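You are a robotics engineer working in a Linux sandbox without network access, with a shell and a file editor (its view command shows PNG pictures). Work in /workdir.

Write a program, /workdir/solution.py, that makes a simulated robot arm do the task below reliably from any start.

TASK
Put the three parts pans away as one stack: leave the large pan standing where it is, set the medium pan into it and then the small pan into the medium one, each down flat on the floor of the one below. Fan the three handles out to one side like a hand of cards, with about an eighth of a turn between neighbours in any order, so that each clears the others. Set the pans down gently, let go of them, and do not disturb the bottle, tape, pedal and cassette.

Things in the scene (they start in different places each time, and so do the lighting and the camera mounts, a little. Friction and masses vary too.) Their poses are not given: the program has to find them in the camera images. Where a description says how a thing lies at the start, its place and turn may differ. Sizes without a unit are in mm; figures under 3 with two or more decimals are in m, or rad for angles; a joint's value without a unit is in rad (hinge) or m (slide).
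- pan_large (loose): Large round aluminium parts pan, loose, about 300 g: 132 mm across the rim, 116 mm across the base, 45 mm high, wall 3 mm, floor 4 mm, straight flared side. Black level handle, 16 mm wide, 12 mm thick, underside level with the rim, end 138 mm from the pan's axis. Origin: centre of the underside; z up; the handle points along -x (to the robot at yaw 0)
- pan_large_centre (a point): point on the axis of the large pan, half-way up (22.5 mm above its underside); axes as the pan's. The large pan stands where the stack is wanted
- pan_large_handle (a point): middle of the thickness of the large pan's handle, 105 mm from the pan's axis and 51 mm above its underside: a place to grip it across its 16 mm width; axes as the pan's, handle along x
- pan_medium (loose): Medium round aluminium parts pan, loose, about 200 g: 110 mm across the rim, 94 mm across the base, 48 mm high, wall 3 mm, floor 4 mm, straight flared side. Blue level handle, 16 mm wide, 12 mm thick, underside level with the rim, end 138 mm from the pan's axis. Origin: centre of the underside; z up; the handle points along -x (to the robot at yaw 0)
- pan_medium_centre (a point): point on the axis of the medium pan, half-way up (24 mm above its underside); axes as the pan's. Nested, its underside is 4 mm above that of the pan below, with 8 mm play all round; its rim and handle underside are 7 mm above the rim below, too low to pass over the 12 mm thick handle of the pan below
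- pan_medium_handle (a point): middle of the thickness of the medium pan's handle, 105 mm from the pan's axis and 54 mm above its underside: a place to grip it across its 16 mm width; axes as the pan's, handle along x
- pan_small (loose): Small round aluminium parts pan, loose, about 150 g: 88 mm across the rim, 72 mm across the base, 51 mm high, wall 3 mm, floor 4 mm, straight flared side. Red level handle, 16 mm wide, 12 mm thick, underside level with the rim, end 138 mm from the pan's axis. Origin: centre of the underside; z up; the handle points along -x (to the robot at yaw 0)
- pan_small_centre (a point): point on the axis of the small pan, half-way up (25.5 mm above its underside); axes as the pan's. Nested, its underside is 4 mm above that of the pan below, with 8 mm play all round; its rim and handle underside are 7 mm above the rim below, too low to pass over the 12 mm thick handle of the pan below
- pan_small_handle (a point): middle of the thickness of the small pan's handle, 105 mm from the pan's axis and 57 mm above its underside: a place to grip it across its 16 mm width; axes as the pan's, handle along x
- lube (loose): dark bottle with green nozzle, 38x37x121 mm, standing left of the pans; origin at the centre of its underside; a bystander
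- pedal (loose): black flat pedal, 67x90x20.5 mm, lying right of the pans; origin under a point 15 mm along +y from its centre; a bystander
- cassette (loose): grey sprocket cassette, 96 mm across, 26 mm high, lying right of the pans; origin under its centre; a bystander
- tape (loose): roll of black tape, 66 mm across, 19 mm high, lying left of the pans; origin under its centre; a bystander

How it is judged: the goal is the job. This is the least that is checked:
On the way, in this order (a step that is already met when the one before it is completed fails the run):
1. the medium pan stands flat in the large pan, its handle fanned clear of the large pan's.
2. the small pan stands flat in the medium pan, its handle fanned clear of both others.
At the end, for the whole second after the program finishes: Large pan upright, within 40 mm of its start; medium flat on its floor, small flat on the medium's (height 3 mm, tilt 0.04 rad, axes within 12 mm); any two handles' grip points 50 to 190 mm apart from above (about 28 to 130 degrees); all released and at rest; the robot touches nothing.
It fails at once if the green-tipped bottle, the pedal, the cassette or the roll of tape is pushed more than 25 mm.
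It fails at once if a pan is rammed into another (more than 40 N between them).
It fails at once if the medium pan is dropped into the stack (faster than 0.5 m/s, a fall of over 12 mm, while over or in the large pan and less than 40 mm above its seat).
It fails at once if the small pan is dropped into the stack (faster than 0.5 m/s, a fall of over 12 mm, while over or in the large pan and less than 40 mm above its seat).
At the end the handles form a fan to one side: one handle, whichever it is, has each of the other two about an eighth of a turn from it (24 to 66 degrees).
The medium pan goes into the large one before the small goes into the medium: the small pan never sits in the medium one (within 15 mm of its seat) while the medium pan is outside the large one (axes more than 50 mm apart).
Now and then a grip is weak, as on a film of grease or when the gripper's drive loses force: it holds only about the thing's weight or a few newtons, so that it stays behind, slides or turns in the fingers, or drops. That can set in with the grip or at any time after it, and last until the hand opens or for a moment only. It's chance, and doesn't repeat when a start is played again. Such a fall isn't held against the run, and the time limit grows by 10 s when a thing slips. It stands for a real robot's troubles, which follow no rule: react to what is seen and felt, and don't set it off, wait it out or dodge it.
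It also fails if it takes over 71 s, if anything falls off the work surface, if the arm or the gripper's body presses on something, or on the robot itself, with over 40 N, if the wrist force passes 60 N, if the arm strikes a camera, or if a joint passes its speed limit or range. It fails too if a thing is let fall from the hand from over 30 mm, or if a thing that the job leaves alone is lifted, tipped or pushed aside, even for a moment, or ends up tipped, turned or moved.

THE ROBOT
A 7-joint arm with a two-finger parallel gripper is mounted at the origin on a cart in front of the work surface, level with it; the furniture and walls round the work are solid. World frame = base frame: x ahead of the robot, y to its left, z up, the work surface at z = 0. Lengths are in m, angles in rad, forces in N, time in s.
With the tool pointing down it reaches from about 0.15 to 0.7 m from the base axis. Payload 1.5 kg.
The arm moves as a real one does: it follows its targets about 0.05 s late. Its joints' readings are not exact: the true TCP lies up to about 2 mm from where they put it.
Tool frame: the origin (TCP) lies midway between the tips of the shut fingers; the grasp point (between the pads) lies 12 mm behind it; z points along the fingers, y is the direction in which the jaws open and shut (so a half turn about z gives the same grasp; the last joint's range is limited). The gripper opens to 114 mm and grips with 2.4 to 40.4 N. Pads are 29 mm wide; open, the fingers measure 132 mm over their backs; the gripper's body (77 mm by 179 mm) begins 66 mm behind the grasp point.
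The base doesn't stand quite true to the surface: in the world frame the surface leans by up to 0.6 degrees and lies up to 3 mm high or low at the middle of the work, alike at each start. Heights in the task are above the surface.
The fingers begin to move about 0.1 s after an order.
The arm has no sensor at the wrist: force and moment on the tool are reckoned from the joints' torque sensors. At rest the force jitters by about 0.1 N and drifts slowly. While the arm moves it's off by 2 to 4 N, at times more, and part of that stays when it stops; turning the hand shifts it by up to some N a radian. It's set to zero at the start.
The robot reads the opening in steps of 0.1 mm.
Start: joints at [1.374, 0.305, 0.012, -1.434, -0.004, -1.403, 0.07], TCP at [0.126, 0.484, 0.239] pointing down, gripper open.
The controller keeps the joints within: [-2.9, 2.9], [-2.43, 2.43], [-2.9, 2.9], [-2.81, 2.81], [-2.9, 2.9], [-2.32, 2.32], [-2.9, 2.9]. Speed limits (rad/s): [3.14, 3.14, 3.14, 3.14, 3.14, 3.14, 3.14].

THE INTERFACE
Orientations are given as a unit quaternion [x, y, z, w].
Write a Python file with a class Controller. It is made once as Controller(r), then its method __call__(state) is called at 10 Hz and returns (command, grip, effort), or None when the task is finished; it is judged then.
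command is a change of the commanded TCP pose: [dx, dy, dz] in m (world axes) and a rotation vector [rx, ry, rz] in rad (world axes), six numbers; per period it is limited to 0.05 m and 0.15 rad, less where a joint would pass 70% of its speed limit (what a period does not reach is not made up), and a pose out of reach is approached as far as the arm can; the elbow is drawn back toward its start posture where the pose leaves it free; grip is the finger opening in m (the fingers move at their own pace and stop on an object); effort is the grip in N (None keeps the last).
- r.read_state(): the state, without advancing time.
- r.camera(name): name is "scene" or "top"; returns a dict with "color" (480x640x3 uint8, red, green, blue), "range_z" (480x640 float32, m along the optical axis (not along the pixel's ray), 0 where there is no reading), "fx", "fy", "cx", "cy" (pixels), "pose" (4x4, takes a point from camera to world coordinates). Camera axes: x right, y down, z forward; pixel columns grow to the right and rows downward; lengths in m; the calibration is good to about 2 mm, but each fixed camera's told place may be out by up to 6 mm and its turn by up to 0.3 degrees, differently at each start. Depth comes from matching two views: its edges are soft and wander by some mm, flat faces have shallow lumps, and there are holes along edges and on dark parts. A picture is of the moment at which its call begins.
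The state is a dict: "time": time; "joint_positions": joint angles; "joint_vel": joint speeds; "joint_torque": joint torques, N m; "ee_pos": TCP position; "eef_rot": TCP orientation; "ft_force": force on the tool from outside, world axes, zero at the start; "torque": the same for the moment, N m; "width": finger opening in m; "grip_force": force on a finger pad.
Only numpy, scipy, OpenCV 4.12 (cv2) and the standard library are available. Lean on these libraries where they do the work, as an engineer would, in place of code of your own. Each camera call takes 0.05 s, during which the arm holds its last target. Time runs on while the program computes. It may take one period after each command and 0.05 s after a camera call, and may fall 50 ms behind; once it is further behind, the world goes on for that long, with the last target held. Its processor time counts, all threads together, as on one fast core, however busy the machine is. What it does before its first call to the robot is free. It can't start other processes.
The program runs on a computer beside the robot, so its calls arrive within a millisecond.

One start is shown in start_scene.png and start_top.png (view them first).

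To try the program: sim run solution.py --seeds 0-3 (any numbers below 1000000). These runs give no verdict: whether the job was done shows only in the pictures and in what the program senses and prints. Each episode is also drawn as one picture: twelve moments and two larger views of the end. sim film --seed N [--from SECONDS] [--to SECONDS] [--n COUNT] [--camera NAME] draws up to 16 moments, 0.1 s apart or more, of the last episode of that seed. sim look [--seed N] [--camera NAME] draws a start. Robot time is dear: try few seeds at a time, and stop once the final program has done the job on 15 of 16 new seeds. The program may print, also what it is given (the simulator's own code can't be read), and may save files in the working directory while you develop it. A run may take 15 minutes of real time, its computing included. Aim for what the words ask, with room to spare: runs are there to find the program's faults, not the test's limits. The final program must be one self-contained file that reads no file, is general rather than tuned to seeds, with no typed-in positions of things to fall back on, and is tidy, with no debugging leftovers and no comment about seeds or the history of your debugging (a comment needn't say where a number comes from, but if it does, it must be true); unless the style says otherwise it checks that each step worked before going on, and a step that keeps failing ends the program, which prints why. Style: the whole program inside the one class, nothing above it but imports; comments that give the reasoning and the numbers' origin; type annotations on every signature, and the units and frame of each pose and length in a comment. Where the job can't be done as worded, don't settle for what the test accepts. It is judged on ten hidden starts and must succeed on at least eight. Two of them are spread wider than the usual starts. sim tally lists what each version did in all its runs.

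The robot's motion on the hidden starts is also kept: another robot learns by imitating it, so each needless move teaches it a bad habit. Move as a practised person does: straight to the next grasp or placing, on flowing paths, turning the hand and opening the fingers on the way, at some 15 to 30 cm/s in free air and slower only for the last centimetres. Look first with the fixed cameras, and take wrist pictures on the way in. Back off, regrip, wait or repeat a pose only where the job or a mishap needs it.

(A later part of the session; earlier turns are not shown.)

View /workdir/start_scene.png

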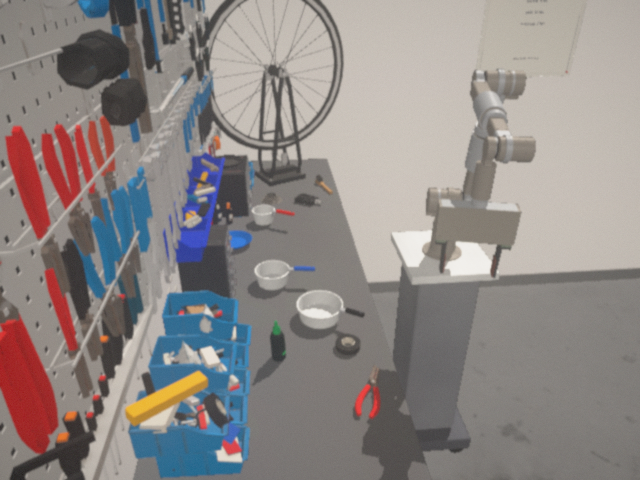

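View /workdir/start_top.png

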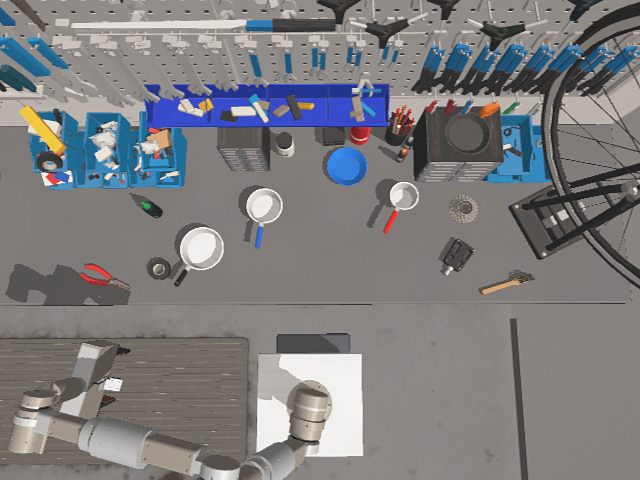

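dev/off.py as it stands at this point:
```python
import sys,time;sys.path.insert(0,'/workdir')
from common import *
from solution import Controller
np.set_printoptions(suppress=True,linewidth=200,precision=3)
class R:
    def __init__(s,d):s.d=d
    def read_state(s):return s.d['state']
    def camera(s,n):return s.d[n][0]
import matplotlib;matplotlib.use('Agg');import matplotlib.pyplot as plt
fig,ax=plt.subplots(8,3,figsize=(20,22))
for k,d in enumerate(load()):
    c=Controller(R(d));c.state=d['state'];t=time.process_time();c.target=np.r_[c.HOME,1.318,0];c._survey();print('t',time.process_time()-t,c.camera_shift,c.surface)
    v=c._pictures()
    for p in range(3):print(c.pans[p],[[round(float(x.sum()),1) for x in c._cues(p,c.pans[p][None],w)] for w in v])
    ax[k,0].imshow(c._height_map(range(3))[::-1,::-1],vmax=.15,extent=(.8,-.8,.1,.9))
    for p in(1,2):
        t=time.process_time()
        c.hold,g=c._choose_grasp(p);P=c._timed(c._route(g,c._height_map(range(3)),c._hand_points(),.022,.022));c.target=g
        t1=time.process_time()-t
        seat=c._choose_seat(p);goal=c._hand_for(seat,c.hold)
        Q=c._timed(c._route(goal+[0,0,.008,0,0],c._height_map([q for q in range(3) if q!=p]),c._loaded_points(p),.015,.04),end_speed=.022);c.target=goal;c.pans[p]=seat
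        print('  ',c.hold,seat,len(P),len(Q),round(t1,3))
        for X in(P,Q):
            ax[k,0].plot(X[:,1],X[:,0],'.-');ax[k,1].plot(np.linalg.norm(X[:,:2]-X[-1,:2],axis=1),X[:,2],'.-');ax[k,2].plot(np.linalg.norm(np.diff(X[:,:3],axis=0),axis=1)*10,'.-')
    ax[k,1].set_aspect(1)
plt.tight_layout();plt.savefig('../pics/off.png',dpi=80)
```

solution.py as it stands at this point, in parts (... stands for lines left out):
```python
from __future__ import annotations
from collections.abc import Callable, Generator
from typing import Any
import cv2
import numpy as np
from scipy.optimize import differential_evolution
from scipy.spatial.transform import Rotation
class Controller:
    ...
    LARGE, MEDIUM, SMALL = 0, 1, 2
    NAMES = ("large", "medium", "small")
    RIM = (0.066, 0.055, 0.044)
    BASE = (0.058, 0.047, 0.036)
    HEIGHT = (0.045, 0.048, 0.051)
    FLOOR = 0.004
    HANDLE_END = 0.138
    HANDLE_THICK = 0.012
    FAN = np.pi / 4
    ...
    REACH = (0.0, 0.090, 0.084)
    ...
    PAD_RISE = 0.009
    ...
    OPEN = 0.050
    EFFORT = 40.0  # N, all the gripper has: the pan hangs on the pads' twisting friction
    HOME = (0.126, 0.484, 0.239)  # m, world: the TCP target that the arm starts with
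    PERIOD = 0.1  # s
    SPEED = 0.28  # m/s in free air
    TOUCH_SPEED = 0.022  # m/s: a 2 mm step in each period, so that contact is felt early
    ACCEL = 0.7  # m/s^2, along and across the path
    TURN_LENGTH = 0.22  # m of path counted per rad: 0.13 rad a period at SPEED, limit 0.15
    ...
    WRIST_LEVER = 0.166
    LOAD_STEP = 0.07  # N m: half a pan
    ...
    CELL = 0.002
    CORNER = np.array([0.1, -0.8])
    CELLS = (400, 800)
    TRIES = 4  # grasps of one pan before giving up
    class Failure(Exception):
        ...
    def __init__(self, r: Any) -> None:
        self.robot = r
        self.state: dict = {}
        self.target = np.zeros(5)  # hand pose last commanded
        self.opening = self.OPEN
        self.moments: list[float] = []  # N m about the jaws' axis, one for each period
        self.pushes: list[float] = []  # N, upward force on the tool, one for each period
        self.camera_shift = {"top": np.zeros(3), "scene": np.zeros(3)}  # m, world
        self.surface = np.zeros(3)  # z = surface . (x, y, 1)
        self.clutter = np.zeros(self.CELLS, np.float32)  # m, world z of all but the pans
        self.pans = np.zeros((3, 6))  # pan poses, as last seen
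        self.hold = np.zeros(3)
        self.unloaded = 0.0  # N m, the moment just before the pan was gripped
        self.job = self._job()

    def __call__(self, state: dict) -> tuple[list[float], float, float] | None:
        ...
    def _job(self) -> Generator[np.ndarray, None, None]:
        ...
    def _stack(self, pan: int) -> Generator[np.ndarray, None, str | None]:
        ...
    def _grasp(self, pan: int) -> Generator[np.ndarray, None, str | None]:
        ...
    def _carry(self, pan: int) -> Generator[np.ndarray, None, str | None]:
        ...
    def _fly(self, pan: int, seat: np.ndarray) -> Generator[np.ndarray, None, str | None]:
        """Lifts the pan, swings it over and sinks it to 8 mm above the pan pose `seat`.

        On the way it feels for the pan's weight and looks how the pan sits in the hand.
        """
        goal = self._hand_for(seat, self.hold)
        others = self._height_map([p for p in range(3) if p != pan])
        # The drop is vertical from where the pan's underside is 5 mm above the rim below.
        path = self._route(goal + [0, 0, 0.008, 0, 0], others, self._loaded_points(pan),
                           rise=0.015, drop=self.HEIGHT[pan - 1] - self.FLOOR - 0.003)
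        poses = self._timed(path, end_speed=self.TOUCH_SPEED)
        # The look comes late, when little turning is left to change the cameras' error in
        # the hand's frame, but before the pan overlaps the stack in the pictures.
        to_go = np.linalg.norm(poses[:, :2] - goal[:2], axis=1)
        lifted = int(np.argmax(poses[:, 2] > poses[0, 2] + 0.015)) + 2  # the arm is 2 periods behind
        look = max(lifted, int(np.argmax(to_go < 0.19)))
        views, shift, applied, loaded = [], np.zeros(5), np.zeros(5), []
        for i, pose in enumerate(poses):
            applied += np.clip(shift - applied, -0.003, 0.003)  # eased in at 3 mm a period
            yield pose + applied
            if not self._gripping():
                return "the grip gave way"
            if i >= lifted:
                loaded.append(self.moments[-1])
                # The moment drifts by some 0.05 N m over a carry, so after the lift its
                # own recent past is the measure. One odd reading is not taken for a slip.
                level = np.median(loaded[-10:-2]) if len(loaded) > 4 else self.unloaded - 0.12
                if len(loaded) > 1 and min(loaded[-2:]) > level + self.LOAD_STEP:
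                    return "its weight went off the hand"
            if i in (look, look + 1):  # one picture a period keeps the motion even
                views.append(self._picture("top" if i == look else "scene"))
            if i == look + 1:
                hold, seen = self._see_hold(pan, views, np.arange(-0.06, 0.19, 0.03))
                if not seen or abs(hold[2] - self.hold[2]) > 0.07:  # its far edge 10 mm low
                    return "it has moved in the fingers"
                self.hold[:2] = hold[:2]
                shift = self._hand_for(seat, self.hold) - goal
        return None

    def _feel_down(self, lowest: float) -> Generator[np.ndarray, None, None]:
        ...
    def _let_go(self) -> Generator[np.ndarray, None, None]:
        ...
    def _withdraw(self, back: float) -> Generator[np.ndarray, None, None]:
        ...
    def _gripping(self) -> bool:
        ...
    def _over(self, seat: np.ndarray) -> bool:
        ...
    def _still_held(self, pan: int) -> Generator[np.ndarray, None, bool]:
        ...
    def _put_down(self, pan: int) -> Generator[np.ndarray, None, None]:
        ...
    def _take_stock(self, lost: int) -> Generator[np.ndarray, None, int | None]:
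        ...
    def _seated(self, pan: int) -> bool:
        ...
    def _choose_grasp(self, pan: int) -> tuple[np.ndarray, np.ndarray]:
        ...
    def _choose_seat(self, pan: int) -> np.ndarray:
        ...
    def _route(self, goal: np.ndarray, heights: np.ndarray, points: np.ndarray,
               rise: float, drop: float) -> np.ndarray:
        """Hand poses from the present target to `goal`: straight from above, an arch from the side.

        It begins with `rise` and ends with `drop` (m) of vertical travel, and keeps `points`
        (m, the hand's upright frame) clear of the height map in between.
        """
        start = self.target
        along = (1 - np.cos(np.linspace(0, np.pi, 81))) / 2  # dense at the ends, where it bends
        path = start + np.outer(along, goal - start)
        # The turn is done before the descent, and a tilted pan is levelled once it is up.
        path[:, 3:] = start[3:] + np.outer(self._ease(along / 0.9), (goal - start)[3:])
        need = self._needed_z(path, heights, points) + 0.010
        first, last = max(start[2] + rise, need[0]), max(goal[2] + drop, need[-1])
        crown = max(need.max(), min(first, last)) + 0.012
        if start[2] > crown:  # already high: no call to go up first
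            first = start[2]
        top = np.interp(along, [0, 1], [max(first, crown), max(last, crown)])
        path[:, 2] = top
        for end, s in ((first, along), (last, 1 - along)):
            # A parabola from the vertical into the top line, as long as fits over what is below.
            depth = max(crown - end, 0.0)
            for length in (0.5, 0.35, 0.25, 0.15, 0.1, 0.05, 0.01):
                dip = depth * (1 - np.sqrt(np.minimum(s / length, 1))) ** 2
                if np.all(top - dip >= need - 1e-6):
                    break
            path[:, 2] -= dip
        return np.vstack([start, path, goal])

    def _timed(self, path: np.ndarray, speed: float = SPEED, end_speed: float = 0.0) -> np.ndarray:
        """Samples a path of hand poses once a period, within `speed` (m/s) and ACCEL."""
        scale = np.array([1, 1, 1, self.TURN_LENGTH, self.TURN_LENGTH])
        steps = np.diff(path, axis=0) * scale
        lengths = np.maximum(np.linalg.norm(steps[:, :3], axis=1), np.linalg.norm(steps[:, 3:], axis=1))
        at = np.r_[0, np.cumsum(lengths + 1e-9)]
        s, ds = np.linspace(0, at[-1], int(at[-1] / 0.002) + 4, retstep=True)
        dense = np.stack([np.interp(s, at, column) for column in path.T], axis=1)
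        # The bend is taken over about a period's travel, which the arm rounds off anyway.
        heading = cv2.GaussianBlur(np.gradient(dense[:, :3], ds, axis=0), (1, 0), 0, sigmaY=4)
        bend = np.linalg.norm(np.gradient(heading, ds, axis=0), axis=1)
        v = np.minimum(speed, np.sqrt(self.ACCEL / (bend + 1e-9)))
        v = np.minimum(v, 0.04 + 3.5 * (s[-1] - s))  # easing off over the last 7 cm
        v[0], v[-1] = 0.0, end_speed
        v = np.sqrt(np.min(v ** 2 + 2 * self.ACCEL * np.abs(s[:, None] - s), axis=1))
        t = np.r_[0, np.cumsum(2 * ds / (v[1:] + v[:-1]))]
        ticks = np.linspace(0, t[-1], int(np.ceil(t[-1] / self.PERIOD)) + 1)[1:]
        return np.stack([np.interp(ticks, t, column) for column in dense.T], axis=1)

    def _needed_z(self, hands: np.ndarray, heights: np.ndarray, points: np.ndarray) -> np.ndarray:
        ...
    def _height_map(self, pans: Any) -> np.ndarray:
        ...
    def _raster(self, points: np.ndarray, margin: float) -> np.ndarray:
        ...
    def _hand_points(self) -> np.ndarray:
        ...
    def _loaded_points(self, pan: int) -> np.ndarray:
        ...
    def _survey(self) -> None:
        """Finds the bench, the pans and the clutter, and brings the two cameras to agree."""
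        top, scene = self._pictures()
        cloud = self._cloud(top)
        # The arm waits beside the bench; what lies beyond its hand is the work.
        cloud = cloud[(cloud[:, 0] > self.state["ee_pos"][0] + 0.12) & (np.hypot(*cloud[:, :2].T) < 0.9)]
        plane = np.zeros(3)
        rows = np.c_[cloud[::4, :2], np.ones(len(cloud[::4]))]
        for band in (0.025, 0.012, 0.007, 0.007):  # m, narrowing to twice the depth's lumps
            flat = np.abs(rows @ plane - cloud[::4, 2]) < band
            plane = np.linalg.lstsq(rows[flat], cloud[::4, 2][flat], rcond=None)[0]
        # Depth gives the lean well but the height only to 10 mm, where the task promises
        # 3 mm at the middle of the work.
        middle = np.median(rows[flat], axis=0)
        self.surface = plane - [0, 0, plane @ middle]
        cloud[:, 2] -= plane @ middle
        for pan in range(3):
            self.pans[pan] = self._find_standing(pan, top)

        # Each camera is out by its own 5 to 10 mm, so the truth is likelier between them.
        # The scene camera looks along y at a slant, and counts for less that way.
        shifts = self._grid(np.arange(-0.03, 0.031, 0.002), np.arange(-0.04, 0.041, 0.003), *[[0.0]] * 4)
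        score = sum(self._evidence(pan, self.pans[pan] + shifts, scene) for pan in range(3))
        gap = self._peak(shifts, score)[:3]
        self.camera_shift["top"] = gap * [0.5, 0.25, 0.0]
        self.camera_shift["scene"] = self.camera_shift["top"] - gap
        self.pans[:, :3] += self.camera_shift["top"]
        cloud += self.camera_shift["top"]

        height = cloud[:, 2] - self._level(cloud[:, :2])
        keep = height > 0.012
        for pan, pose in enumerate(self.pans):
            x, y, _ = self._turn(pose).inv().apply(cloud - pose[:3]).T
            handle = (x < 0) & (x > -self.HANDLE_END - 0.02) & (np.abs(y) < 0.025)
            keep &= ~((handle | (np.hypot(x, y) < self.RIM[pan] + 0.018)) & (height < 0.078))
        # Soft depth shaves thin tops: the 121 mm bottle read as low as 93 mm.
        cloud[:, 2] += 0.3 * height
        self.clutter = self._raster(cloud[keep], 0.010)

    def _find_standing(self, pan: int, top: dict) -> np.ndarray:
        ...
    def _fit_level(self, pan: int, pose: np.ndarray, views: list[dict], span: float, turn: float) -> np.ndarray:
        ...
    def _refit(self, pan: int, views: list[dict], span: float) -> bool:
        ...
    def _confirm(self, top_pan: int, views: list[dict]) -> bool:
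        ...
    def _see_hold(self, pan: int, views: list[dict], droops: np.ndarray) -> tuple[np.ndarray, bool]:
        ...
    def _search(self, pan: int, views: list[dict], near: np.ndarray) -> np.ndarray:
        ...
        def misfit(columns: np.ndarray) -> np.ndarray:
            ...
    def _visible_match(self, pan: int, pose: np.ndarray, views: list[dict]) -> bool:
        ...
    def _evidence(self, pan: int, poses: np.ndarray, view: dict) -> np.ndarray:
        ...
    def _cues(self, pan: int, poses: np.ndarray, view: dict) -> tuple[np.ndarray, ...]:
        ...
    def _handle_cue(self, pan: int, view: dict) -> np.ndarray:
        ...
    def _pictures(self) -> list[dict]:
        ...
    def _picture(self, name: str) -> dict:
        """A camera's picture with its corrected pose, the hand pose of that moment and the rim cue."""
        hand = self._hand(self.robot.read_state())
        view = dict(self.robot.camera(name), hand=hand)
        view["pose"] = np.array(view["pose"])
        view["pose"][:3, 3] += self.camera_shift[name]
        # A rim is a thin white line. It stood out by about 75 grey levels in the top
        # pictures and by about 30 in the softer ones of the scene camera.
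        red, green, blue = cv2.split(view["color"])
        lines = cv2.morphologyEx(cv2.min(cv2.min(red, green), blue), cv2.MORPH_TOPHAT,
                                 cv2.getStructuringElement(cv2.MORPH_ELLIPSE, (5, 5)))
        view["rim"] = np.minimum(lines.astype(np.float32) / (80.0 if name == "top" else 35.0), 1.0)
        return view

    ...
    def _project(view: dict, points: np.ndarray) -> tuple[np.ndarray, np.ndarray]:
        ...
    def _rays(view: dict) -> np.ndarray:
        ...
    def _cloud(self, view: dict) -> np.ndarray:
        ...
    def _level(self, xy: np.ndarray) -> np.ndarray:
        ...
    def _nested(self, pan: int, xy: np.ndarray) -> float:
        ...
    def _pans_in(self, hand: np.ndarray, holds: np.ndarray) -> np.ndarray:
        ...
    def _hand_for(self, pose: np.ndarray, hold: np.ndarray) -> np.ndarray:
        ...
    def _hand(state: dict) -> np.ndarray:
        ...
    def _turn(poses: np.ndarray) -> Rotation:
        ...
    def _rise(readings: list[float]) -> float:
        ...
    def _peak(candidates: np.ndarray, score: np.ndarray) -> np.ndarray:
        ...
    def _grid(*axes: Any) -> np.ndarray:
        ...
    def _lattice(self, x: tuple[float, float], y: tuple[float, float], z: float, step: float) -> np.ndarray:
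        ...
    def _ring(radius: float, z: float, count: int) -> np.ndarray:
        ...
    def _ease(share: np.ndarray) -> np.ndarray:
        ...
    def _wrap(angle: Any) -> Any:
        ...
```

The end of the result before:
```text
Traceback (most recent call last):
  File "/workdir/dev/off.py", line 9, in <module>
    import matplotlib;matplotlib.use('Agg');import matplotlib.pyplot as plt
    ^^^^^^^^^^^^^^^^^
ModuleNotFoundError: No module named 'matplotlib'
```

```bash
cd /workdir/dev; python3 - <<'E'
s=open('off.py').read()
s=s.replace("""import matplotlib;matplotlib.use('Agg');import matplotlib.pyplot as plt
fig,ax=plt.subplots(8,3,figsize=(20,22))
""","""rows=[];cols=[(0,0,255),(0,160,0),(255,0,0),(200,0,200)]
def pl(im,x,y,c):
    p=np.c_[x,y].astype('i4');cv2.polylines(im,[p],False,c)
    for q in p:cv2.circle(im,tuple(map(int,q)),2,c,-1)
""")
s=s.replace("ax[k,0].imshow(c._height_map(range(3))[::-1,::-1],vmax=.15,extent=(.8,-.8,.1,.9))","A=cv2.cvtColor((255-np.clip(c._height_map(range(3))[::-1,::-1]/.15,0,1)*200).astype('u1'),8);B=np.full((400,800,3),240,'u1');C=np.full((400,400,3),255,'u1');n=0")
i=s.index("            ax[k,0].plot")
s=s[:i]+"""            pl(A,(.8-X[:,1])*500,(.9-X[:,0])*500,cols[n]);pl(B,10+np.linalg.norm(X[:,:2]-X[-1,:2],axis=1)*1200,400-X[:,2]*1200-n*30,cols[n]);pl(C,np.arange(len(X)-1)*9,400-np.linalg.norm(np.diff(X[:,:3],axis=0),axis=1)*1e4,cols[n]);n+=1
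    rows.append(np.hstack([A,B,C]))
cv2.imwrite('../pics/off.png',np.vstack(rows[:5]))
"""
open('off.py','w').write(s)
E
OMP_NUM_THREADS=1 python3 off.py
```

View /workdir/pics/off.png

```text
t 0.22901962600000003 {'top': array([-0.006,  0.002,  0.   ]), 'scene': array([ 0.006, -0.006,  0.   ])} [ 0.008  0.001 -0.004]
[ 0.547 -0.299  0.045 -0.775  0.     0.   ] [[34.1, 9.9, 48.0, 12.0], [16.9, 4.2, 48.0, 12.0]]
[0.578 0.321 0.049 0.187 0.    0.   ] [[33.2, 11.1, 48.0, 12.0], [25.2, 10.9, 48.0, 12.0]]
[ 0.616 -0.035  0.052 -0.746  0.     0.   ] [[34.9, 11.3, 48.0, 12.0], [22.3, 10.9, 48.0, 12.0]]
   [0.09 0.   0.  ] [ 0.547 -0.299  0.052  0.01   0.     0.   ] 23 32 0.006
   [0.084 0.    0.   ] [ 0.547 -0.299  0.059 -1.561  0.     0.   ] 21 19 0.005
t 0.198150987 {'top': array([0.005, 0.003, 0.   ]), 'scene': array([-0.005, -0.008,  0.   ])} [ 0.009  0.004 -0.005]
[0.514 0.37  0.047 0.706 0.    0.   ] [[35.3, 10.2, 48.0, 12.0], [28.2, 9.3, 48.0, 12.0]]
[ 0.596 -0.282  0.048 -0.47   0.     0.   ] [[34.2, 11.1, 48.0, 12.0], [32.0, 8.6, 48.0, 12.0]]
[ 0.591  0.109  0.052 -0.12   0.     0.   ] [[35.6, 11.4, 48.0, 12.0], [38.9, 11.1, 48.0, 12.0]]
   [0.09 0.   0.  ] [ 0.514  0.37   0.054 -0.865  0.     0.   ] 37 35 0.006
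   [0.084 0.    0.   ] [ 0.514  0.37   0.061 -0.08   0.     0.   ] 21 20 0.005
t 0.18309979999999992 {'top': array([0.002, 0.   , 0.   ]), 'scene': array([-0.002, -0.001,  0.   ])} [ 0.009 -0.003 -0.004]
[0.595 0.314 0.045 0.108 0.    0.   ] [[33.7, 6.2, 48.0, 12.0], [34.7, 9.1, 48.0, 12.0]]
[ 0.619 -0.227  0.05  -0.73   0.     0.   ] [[36.4, 9.2, 48.0, 12.0], [40.8, 9.6, 48.0, 12.0]]
[ 0.597 -0.031  0.052  0.035  0.     0.   ] [[37.8, 11.3, 48.0, 12.0], [43.4, 10.6, 48.0, 12.0]]
   [0.09 0.   0.  ] [ 0.595  0.314  0.052 -0.678  0.     0.   ] 35 29 0.008
   [0.084 0.    0.   ] [0.595 0.314 0.059 0.893 0.    0.   ] 23 21 0.005
t 0.19427459600000008 {'top': array([-0.003,  0.006,  0.   ]), 'scene': array([ 0.003, -0.019,  0.   ])} [ 0.01   0.003 -0.005]
[ 0.597  0.025  0.046 -0.113  0.     0.   ] [[38.6, 8.4, 48.0, 12.0], [17.0, 3.7, 48.0, 12.0]]
[ 0.571  0.423  0.05  -0.282  0.     0.   ] [[33.4, 11.1, 48.0, 12.0], [16.0, 11.2, 46.0, 12.0]]
[ 0.631 -0.254  0.051 -0.653  0.     0.   ] [[40.8, 11.2, 48.0, 12.0], [11.8, 9.2, 48.0, 12.0]]
   [0.09 0.   0.  ] [0.597 0.025 0.053 0.672 0.    0.   ] 23 27 0.006
   [0.084 0.    0.   ] [ 0.597  0.025  0.06  -0.898  0.     0.   ] 21 21 0.006
t 0.1969481369999999 {'top': array([ 0.004, -0.001,  0.   ]), 'scene': array([-0.004,  0.003,  0.   ])} [ 0.009  0.002 -0.005]
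[ 0.487 -0.25   0.044 -0.167  0.     0.   ] [[38.0, 9.0, 48.0, 12.0], [33.1, 5.4, 48.0, 12.0]]
[ 0.663  0.03   0.05  -0.332  0.     0.   ] [[35.2, 11.1, 48.0, 12.0], [40.8, 8.4, 48.0, 12.0]]
[ 0.553  0.263  0.052 -0.518  0.     0.   ] [[35.0, 11.3, 48.0, 12.0], [46.5, 10.8, 48.0, 12.0]]
   [0.09 0.   0.  ] [ 0.487 -0.25   0.051  0.619  0.     0.   ] 30 24 0.007
   [0.084 0.    0.   ] [ 0.487 -0.25   0.058 -0.952  0.     0.   ] 31 27 0.006
t 0.18615924500000003 {'top': array([0.003, 0.   , 0.   ]), 'scene': array([-0.003, -0.001,  0.   ])} [ 0.01  -0.001 -0.005]
[ 0.561 -0.18   0.046 -0.359  0.     0.   ] [[38.0, 5.2, 48.0, 12.0], [25.3, 4.2, 48.0, 12.0]]
[ 0.54   0.108  0.048 -0.113  0.     0.   ] [[36.2, 11.1, 48.0, 12.0], [32.3, 10.1, 48.0, 12.0]]
[0.573 0.362 0.051 0.264 0.    0.   ] [[33.2, 11.3, 48.0, 12.0], [35.3, 11.4, 48.0, 12.0]]
   [0.09 0.   0.  ] [ 0.561 -0.18   0.053 -1.144  0.     0.   ] 25 21 0.006
   [0.084 0.    0.   ] [ 0.561 -0.18   0.06   0.427  0.     0.   ] 25 30 0.006
t 0.181670848 {'top': array([ 0.004, -0.001,  0.   ]), 'scene': array([-0.004,  0.003,  0.   ])} [ 0.008  0.001 -0.004]
[ 0.593  0.072  0.046 -0.759  0.     0.   ] [[38.7, 8.7, 48.0, 12.0], [29.2, 6.8, 48.0, 12.0]]
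[ 0.636  0.256  0.049 -0.648  0.     0.   ] [[34.2, 11.0, 48.0, 12.0], [31.2, 10.5, 48.0, 12.0]]
[ 0.602 -0.284  0.052 -0.351  0.     0.   ] [[36.1, 11.3, 48.0, 12.0], [29.7, 10.5, 48.0, 12.0]]
   [0.09 0.   0.  ] [ 0.593  0.072  0.053 -1.544  0.     0.   ] 27 19 0.006
   [0.084 0.    0.   ] [0.593 0.072 0.06  0.026 0.    0.   ] 24 22 0.006
t 0.18951310799999987 {'top': array([-0.004,  0.003,  0.   ]), 'scene': array([ 0.004, -0.008,  0.   ])} [ 0.013  0.002 -0.007]
[ 0.555 -0.143  0.045 -0.226  0.     0.   ] [[40.4, 9.7, 48.0, 12.0], [37.0, 4.9, 48.0, 12.0]]
[0.448 0.383 0.048 0.353 0.    0.   ] [[34.2, 11.2, 48.0, 12.0], [31.3, 10.8, 48.0, 12.0]]
[ 0.685  0.015  0.053 -0.241  0.     0.   ] [[35.0, 11.3, 48.0, 12.0], [43.4, 10.9, 48.0, 12.0]]
   [0.09 0.   0.  ] [ 0.555 -0.143  0.052  0.559  0.     0.   ] 19 30 0.006
   [0.084 0.    0.   ] [ 0.555 -0.143  0.059 -1.012  0.     0.   ] 19 18 0.005
```

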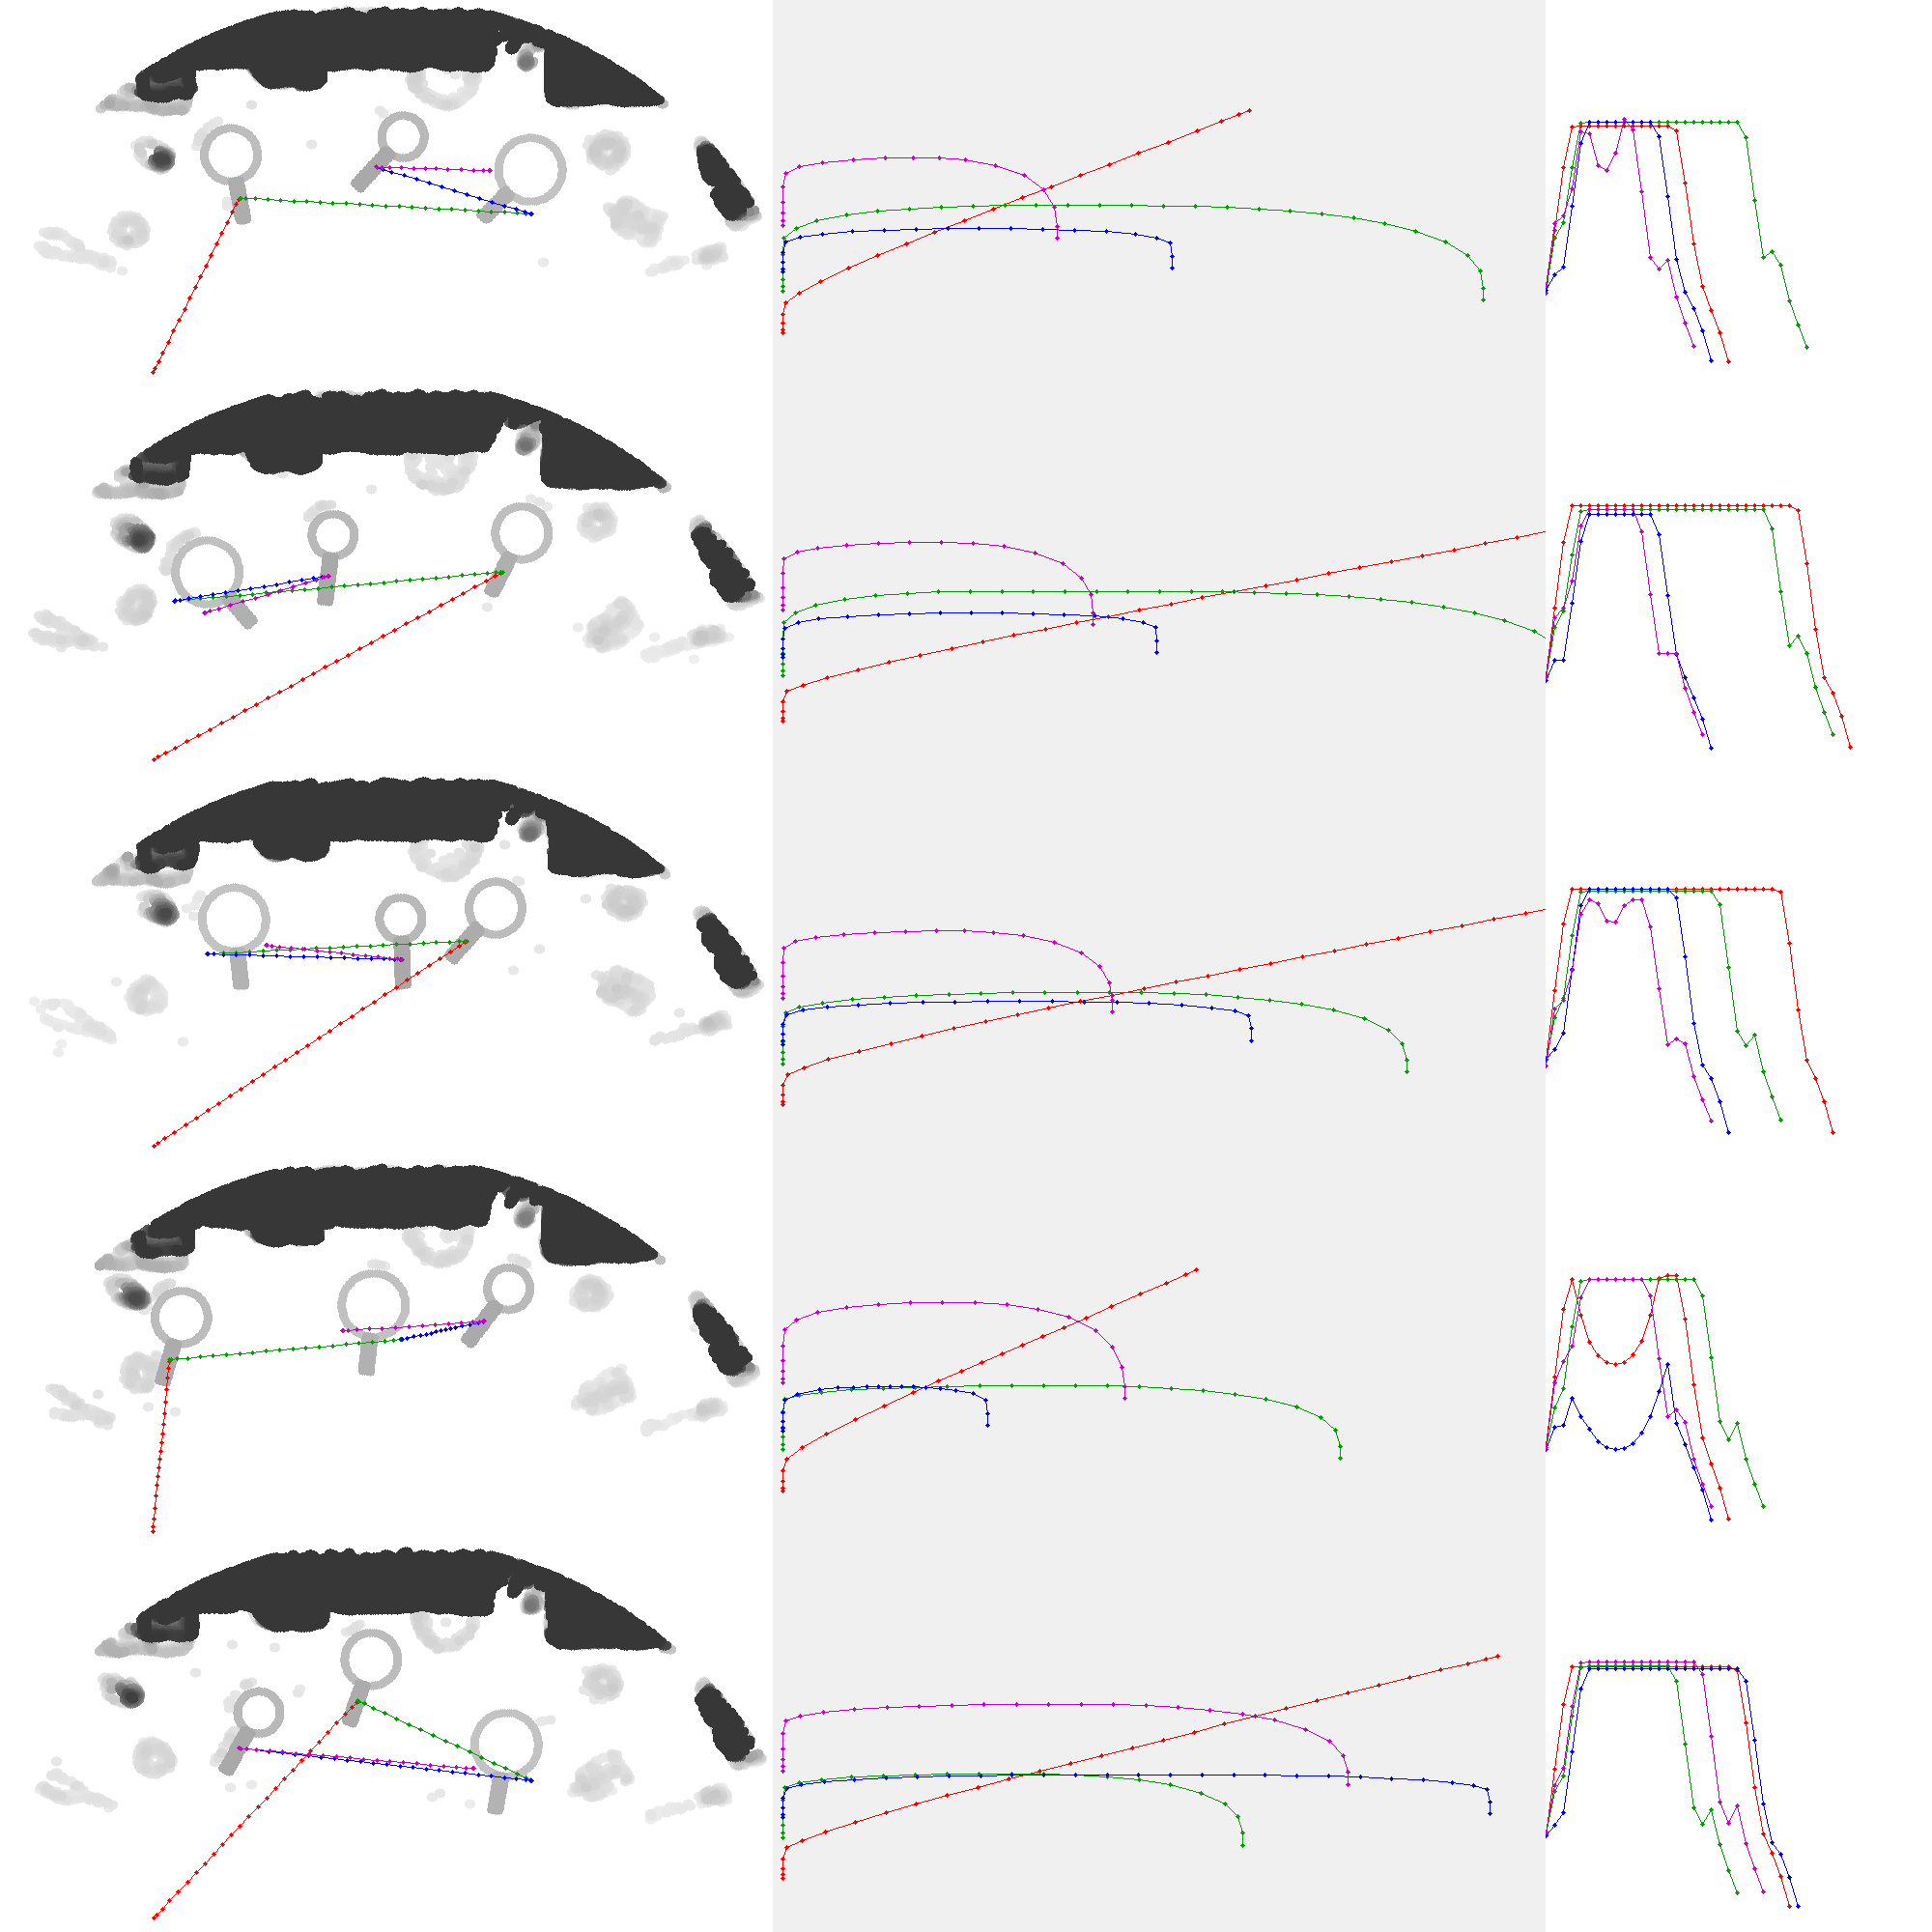

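```bash
cd /workdir; python3 - <<'E'
s=open('solution.py').read()
def rep(a,b):
    global s
    assert s.count(a)==1,a
    s=s.replace(a,b)
rep("""        path[:, 3:] = start[3:] + np.outer(self._ease(along / 0.9), (goal - start)[3:])""","""        turned = 0.5 * (self._ease(along / 0.95) + np.minimum(along / 0.95, 1.0))
        path[:, 3:] = start[3:] + np.outer(turned, (goal - start)[3:])""")
rep("        # The turn is done before the descent, and a tilted pan is levelled once it is up.\n","        # The hand turns on the way, and is done with it before the descent.\n")
rep("min(first, last)) + 0.012","min(first, last)) + arch")
rep("               rise: float, drop: float) ->","               rise: float, drop: float, arch: float = 0.03) ->")
rep("clear of the height map in between.\n","10 mm clear of the height map in between. The crown\n        lies `arch` (m) higher than that takes, which gives the bends their room.\n")
rep("self.FLOOR - 0.003)","self.FLOOR - 0.003, arch=0.018)")
rep("0.04 + 3.5 * (s[-1] - s))  # easing off over the last 7 cm","0.035 + 2.8 * (s[-1] - s))  # easing off over the last 9 cm")
rep("""        # A rim is a thin white line. It stood out by about 75 grey levels in the top
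        # pictures and by about 30 in the softer ones of the scene camera.
""","""        # A rim is a thin white line.
""")
rep("""(80.0 if name == "top" else 35.0)""","self.contrast[name]")
rep("""        self.surface = np.zeros(3) ""","""        # Grey levels by which a rim stands out: typical values, until the survey has measured them.
        self.contrast = {"top": 80.0, "scene": 35.0}
        self.surface = np.zeros(3) """)
rep("""        self.camera_shift["top"] = gap""","""        for name, view, shift in (("top", top, np.zeros(3)), ("scene", scene, gap)):
            cues = [self._cues(pan, self.pans[pan][None] + np.r_[shift, 0, 0, 0], view)[0] for pan in range(3)]
            self.contrast[name] *= max(np.mean(cues) / 0.75, 0.4)  # a rim in plain sight scores 0.75
        self.camera_shift["top"] = gap""")
open('solution.py','w').write(s)
E
mkdir -p dev/logs; cat > dev/wrap.txt <<'E'


import pickle, os, time
Base = Controller
class Controller(Base):
    def __init__(s, r):
        super().__init__(r); s.log=[]; s.views=[]; s.t0=None; s.n=0
        np.set_printoptions(suppress=True,precision=3,linewidth=200)
    def where(s):
        g=s.job;n=''
        while g is not None and hasattr(g,'gi_code'): n=g.gi_code.co_name; g=g.gi_yieldfrom
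        return n
    def inject(s,out): return out
    def __call__(s, st):
        out=super().__call__(st)
        if out is not None: out=s.inject(out)
        s.log.append(dict(st,cmd=s.target.copy(),tag=s.where(),m=s.moments[-1]))
        if out is None:
            v=s._pictures()
            for p in range(3):
                q=s._fit_level(p,s.pans[p],v[:1],.006,.3);s.pans[p]=q
            print('END med-large',(s.pans[1]-s.pans[0])[:2]*1e3,'small-med',(s.pans[2]-s.pans[1])[:2]*1e3,'fan',np.degrees(s.pans[1:,3]-s.pans[0,3]).round(),'large moved',(s.pans[0]-s.p0[0])[:2]*1e3)
            name='%04d_%d'%(abs(s.p0[0,1])*1e4,os.getpid());print('log',name)
            pickle.dump(dict(log=s.log,views=s.views,p0=s.p0,pans=s.pans,surface=s.surface,clutter=s.clutter),open('/workdir/dev/logs/%s.pkl'%name,'wb'))
        return out
    def _survey(s):
        super()._survey(); s.p0=s.pans.copy(); print('pans',s.pans[:,[0,1,3]].ravel(),'shift',s.camera_shift['top'][:2]*1e3)
    def _picture(s,n):
        v=super()._picture(n); v['time']=s.state['time']; v['name']=n; s.views.append(dict(v)); return v
    def _see_hold(s,pan,views,d):
        h,seen=super()._see_hold(pan,views,d)
        print('%.1f hold'%s.state['time'],pan,h*[1e3,1e3,1],seen,[[round(float(x.sum())) for x in s._cues(pan,s._pans_in(v['hand'],h[None]),v)] for v in views]);return h,seen
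    def _confirm(s,pan,views):
        ok=super()._confirm(pan,views)
        print('%.1f confirm'%s.state['time'],pan,ok,(s.pans[pan]-s.pans[pan-1])[:2]*1e3,[[round(float(x.sum())) for x in s._cues(pan,s.pans[pan][None],v)] for v in views]);return ok
    def _search(s,pan,views,near):
        q=super()._search(pan,views,near);print('search',pan,q,[[round(float(x.sum())) for x in s._cues(pan,q[None],v)] for v in views]);return q
    def _fly(s,pan,seat):
        t=yield from super()._fly(pan,seat)
        if t: print('%.1f fly:'%s.state['time'],t,s.state['width'],s.state['grip_force'])
        s.seat=seat
        return t
    def _feel_down(s,*a):
        yield from super()._feel_down(*a)
        print('%.1f touch dz %.1f F %.1f'%(s.state['time'],(s.state['ee_pos'][2]-s._hand_for(s.seat,s.hold)[2])*1e3,max(s.pushes[-3:])-np.median(s.pushes[-20:])))
E
cat > dev/go.sh <<'E'
#!/bin/bash
cd /workdir; cat solution.py dev/wrap.txt $2 > dev/logged.py; sim run dev/logged.py --seeds $1
E
cat > dev/l.py <<'E'
import pickle,numpy as np,sys,glob
d=pickle.load(open(glob.glob('/workdir/dev/logs/*%s*'%sys.argv[1])[0],'rb'));a,b=map(float,sys.argv[2:4])
f=lambda v,n,w=6:' '.join('%*.*f'%(w,n,x) for x in v)
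for l in d['log']:
    if a<=l['time']<=b:print('%5.2f %-11s'%(l['time'],l['tag']),f(l['ee_pos']*1e3,1),'|',f((l['ee_pos']-l['cmd'][:3])*1e3,1,5),f(l['cmd'][3:],2,5),'F',f(l['ft_force'],1,4),'m %.2f w %.1f g %.1f'%(l['m'],l['width']*1e3,l['grip_force']))
E
chmod +x dev/go.sh; dev/go.sh 0-3
```

```text
seed 0: ran (15.97 s, 0.17 s of it while the program computed)
  peaks (forces smoothed over 0.04 s; joint_speed as a share of its limit): {'wrist_N': 7.77, 'joint_speed': 0.43}
  printed:
    pans [ 0.547 -0.299 -0.775  0.578  0.321  0.187  0.616 -0.035 -0.746] shift [-6.418  2.002]
    5.3 hold 1 [88.734  0.465 -0.01 ] True [[17, 0, 23, 0], [26, 4, 48, 12]]
    7.3 touch dz -3.7 F 7.6
    9.9 confirm 1 True [-0.847 -0.445] [[33, 11, 48, 12], [0, 5, 4, 8]]
    11.1 hold 2 [85.596 -0.448  0.021] True [[29, 2, 36, 5], [19, 8, 37, 12]]
    13.0 touch dz -1.6 F 8.9
    14.5 confirm 2 True [-2.237 -1.353] [[24, 0, 38, 1], [24, 10, 48, 12]]
    The pans are stacked and their handles fanned.
    END med-large [-0.122 -0.665] small-med [-2.489 -1.006] fan [ 45. -45.] large moved [ 0.039 -0.647]
    log 2991_1175
seed 1: stopped at 44.64 s: the program stopped with an error, or used up its computing time (44.64 s, 1.84 s of it while the program computed)
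  peaks (forces smoothed over 0.04 s; joint_speed as a share of its limit): {'wrist_N': 5.46, 'joint_speed': 0.5}
  printed:
    Traceback (most recent call last):
      File "/workdir/dev/logged.py", line 757, in __call__
        pickle.dump(dict(log=s.log,views=s.views,p0=s.p0,pans=s.pans,surface=s.surface,clutter=s.clutter),open('/workdir/dev/logs/%s.pkl'%name,'wb'))
        ~~~~~~~~~~~^^^^^^^^^^^^^^^^^^^^^^^^^^^^^^^^^^^^^^^^^^^^^^^^^^^^^^^^^^^^^^^^^^^^^^^^^^^^^^^^^^^^^^^^^^^^^^^^^^^^^^^^^^^^^^^^^^^^^^^^^^^^^^^^^^
    OSError: [Errno 27] File too large
    pans [ 0.514  0.37   0.706  0.596 -0.282 -0.47   0.591  0.109 -0.12 ] shift [5.007 2.74 ]
    5.7 fly: its weight went off the hand 0.01581 39.80237066745758
    5.9 hold 1 [91.956  7.522 -0.01 ] True [[28, 0, 32, 2], [35, 5, 48, 12]]
    7.7 hold 1 [90.075  7.486 -0.035] True [[38, 1, 48, 3], [22, 6, 40, 12]]
    8.5 fly: its weight went off the hand 0.01581 39.894030690193176
    10.8 touch dz -4.2 F 5.1
    13.4 confirm 1 False [-0.543  0.802] [[34, 11, 48, 12], [33, 11, 48, 12]]
    13.6 s, small pan: the medium pan does not look seated; looking again
    15.4 confirm 1 False [-0.598  0.948] [[34, 11, 48, 12], [32, 11, 48, 12]]
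    search 1 [ 0.513  0.37   0.056 -0.875 -0.01   0.007] [[34, 11, 48, 12], [35, 11, 48, 12]]
    19.3 hold 1 [90.23   6.099  0.008] True [[34, 3, 48, 4], [19, 6, 33, 12]]
    19.6 fly: its weight went off the hand 0.01581 39.64663803577423
    20.3 touch dz 0.8 F 5.0
    22.9 confirm 1 False [0.882 0.082] [[32, 11, 48, 12], [34, 11, 48, 12]]
    23.1 s, small pan: the medium pan does not look seated; looking again
    24.9 confirm 1 False [0.861 0.112] [[32, 11, 48, 12], [33, 11, 48, 12]]
    search 1 [ 0.515  0.369  0.056 -0.87  -0.008  0.006] [[33, 11, 48, 12], [36, 11, 48, 12]]
    29.0 hold 1 [89.967  6.042  0.004] True [[34, 3, 48, 4], [19, 6, 34, 12]]
    29.9 touch dz 1.0 F 4.2
    32.5 confirm 1 False [ 0.755 -0.234] [[32, 11, 48, 12], [34, 11, 48, 12]]
    32.7 s, small pan: the medium pan does not look seated; looking again
    34.5 confirm 1 False [ 0.814 -0.269] [[32, 11, 48, 12], [34, 11, 48, 12]]
    search 1 [ 0.515  0.369  0.056 -0.883 -0.001  0.002] [[33, 11, 48, 12], [36, 11, 48, 12]]
    38.5 hold 1 [90.115  6.545 -0.   ] True [[34, 3, 48, 4], [19, 6, 34, 12]]
    39.4 touch dz 1.2 F 4.3
    42.0 confirm 1 False [ 0.687 -0.111] [[33, 11, 48, 12], [33, 11, 48, 12]]
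    42.2 s, small pan: the medium pan does not look seated; looking again
    44.0 confirm 1 False [ 0.678 -0.16 ] [[32, 11, 48, 12], [33, 11, 48, 12]]
    search 1 [ 0.515  0.369  0.056 -0.897  0.002  0.004] [[34, 11, 48, 12], [36, 11, 48, 12]]
    Stopped: the medium pan is not in place after 4 tries
    END med-large [ 0.387 -0.721] small-med [  76.013 -259.704] fan [-91. -48.] large moved [0.267 0.144]
    log 3696_1176
seed 2: stopped at 19.46 s: the program stopped with an error, or used up its computing time (19.46 s, 0.16 s of it while the program computed)
  peaks (forces smoothed over 0.04 s; joint_speed as a share of its limit): {'wrist_N': 9.42, 'joint_speed': 0.57}
  printed:
    Traceback (most recent call last):
      File "/workdir/dev/logged.py", line 757, in __call__
        pickle.dump(dict(log=s.log,views=s.views,p0=s.p0,pans=s.pans,surface=s.surface,clutter=s.clutter),open('/workdir/dev/logs/%s.pkl'%name,'wb'))
        ~~~~~~~~~~~^^^^^^^^^^^^^^^^^^^^^^^^^^^^^^^^^^^^^^^^^^^^^^^^^^^^^^^^^^^^^^^^^^^^^^^^^^^^^^^^^^^^^^^^^^^^^^^^^^^^^^^^^^^^^^^^^^^^^^^^^^^^^^^^^^
    OSError: [Errno 27] File too large
    pans [ 0.597  0.025 -0.113  0.571  0.423 -0.282  0.631 -0.254 -0.653] shift [-3.001  6.223]
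    4.7 hold 1 [95.12   5.185 -0.044] True [[17, 1, 21, 2], [34, 6, 48, 12]]
    5.1 fly: its weight went off the hand 0.01581 39.76183354854584
    5.3 hold 1 [96.453  2.671 -0.022] True [[15, 1, 21, 2], [29, 6, 48, 12]]
    5.9 hold 1 [96.218  2.276 -0.018] True [[8, 1, 14, 2], [28, 5, 48, 12]]
    6.3 fly: its weight went off the hand 0.01581 39.762747287750244
    9.2 touch dz -3.4 F 11.2
    11.7 confirm 1 True [2.563 1.31 ] [[36, 11, 48, 12], [29, 10, 48, 12]]
    13.1 hold 2 [87.169  5.485  0.026] True [[21, 1, 26, 2], [20, 7, 48, 12]]
    13.4 fly: its weight went off the hand 0.01581 39.82231020927429
    13.6 hold 2 [83.677  7.724  0.007] True [[27, 4, 41, 5], [20, 8, 48, 12]]
    14.2 hold 2 [84.386  7.356  0.013] True [[27, 5, 43, 6], [21, 8, 44, 12]]
    14.7 fly: its weight went off the hand 0.01581 39.82385694980621
    17.8 touch dz -4.9 F 9.9
    19.3 confirm 2 True [ 1.368 -0.247] [[37, 4, 48, 6], [30, 11, 48, 12]]
    The pans are stacked and their handles fanned.
    END med-large [2.471 1.816] small-med [ 0.959 -0.097] fan [ 44. -45.] large moved [0.568 0.038]
    log 0254_1178
seed 3: ran (17.27 s, 0.17 s of it while the program computed)
  peaks (forces smoothed over 0.04 s; joint_speed as a share of its limit): {'wrist_N': 8.86, 'joint_speed': 0.59}
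  printed:
    pans [ 0.595  0.314  0.108  0.619 -0.227 -0.73   0.597 -0.031  0.035] shift [1.998 0.5  ]
    6.3 hold 1 [89.857 -0.668 -0.023] True [[32, 4, 48, 5], [21, 7, 39, 12]]
    8.2 touch dz -0.4 F 7.6
    11.1 confirm 1 True [0.605 0.121] [[34, 11, 48, 12], [35, 11, 48, 12]]
    12.4 hold 2 [83.379 -3.782 -0.005] True [[14, 2, 20, 3], [35, 7, 48, 12]]
    14.3 touch dz 0.3 F 9.6
    15.8 confirm 2 True [-0.012 -0.941] [[23, 1, 32, 2], [39, 11, 48, 12]]
    The pans are stacked and their handles fanned.
    END med-large [-0.082  0.614] small-med [ 0.431 -0.641] fan [-47.  44.] large moved [ 0.495 -0.117]
    log 3144_1177
seed 0 drawn, picture: /workdir/pics/film_13_0.png
seed 1 drawn, picture: /workdir/pics/film_13_1.png
seed 2 drawn, picture: /workdir/pics/film_13_2.png
seed 3 drawn, picture: /workdir/pics/film_13_3.png
4 run
```

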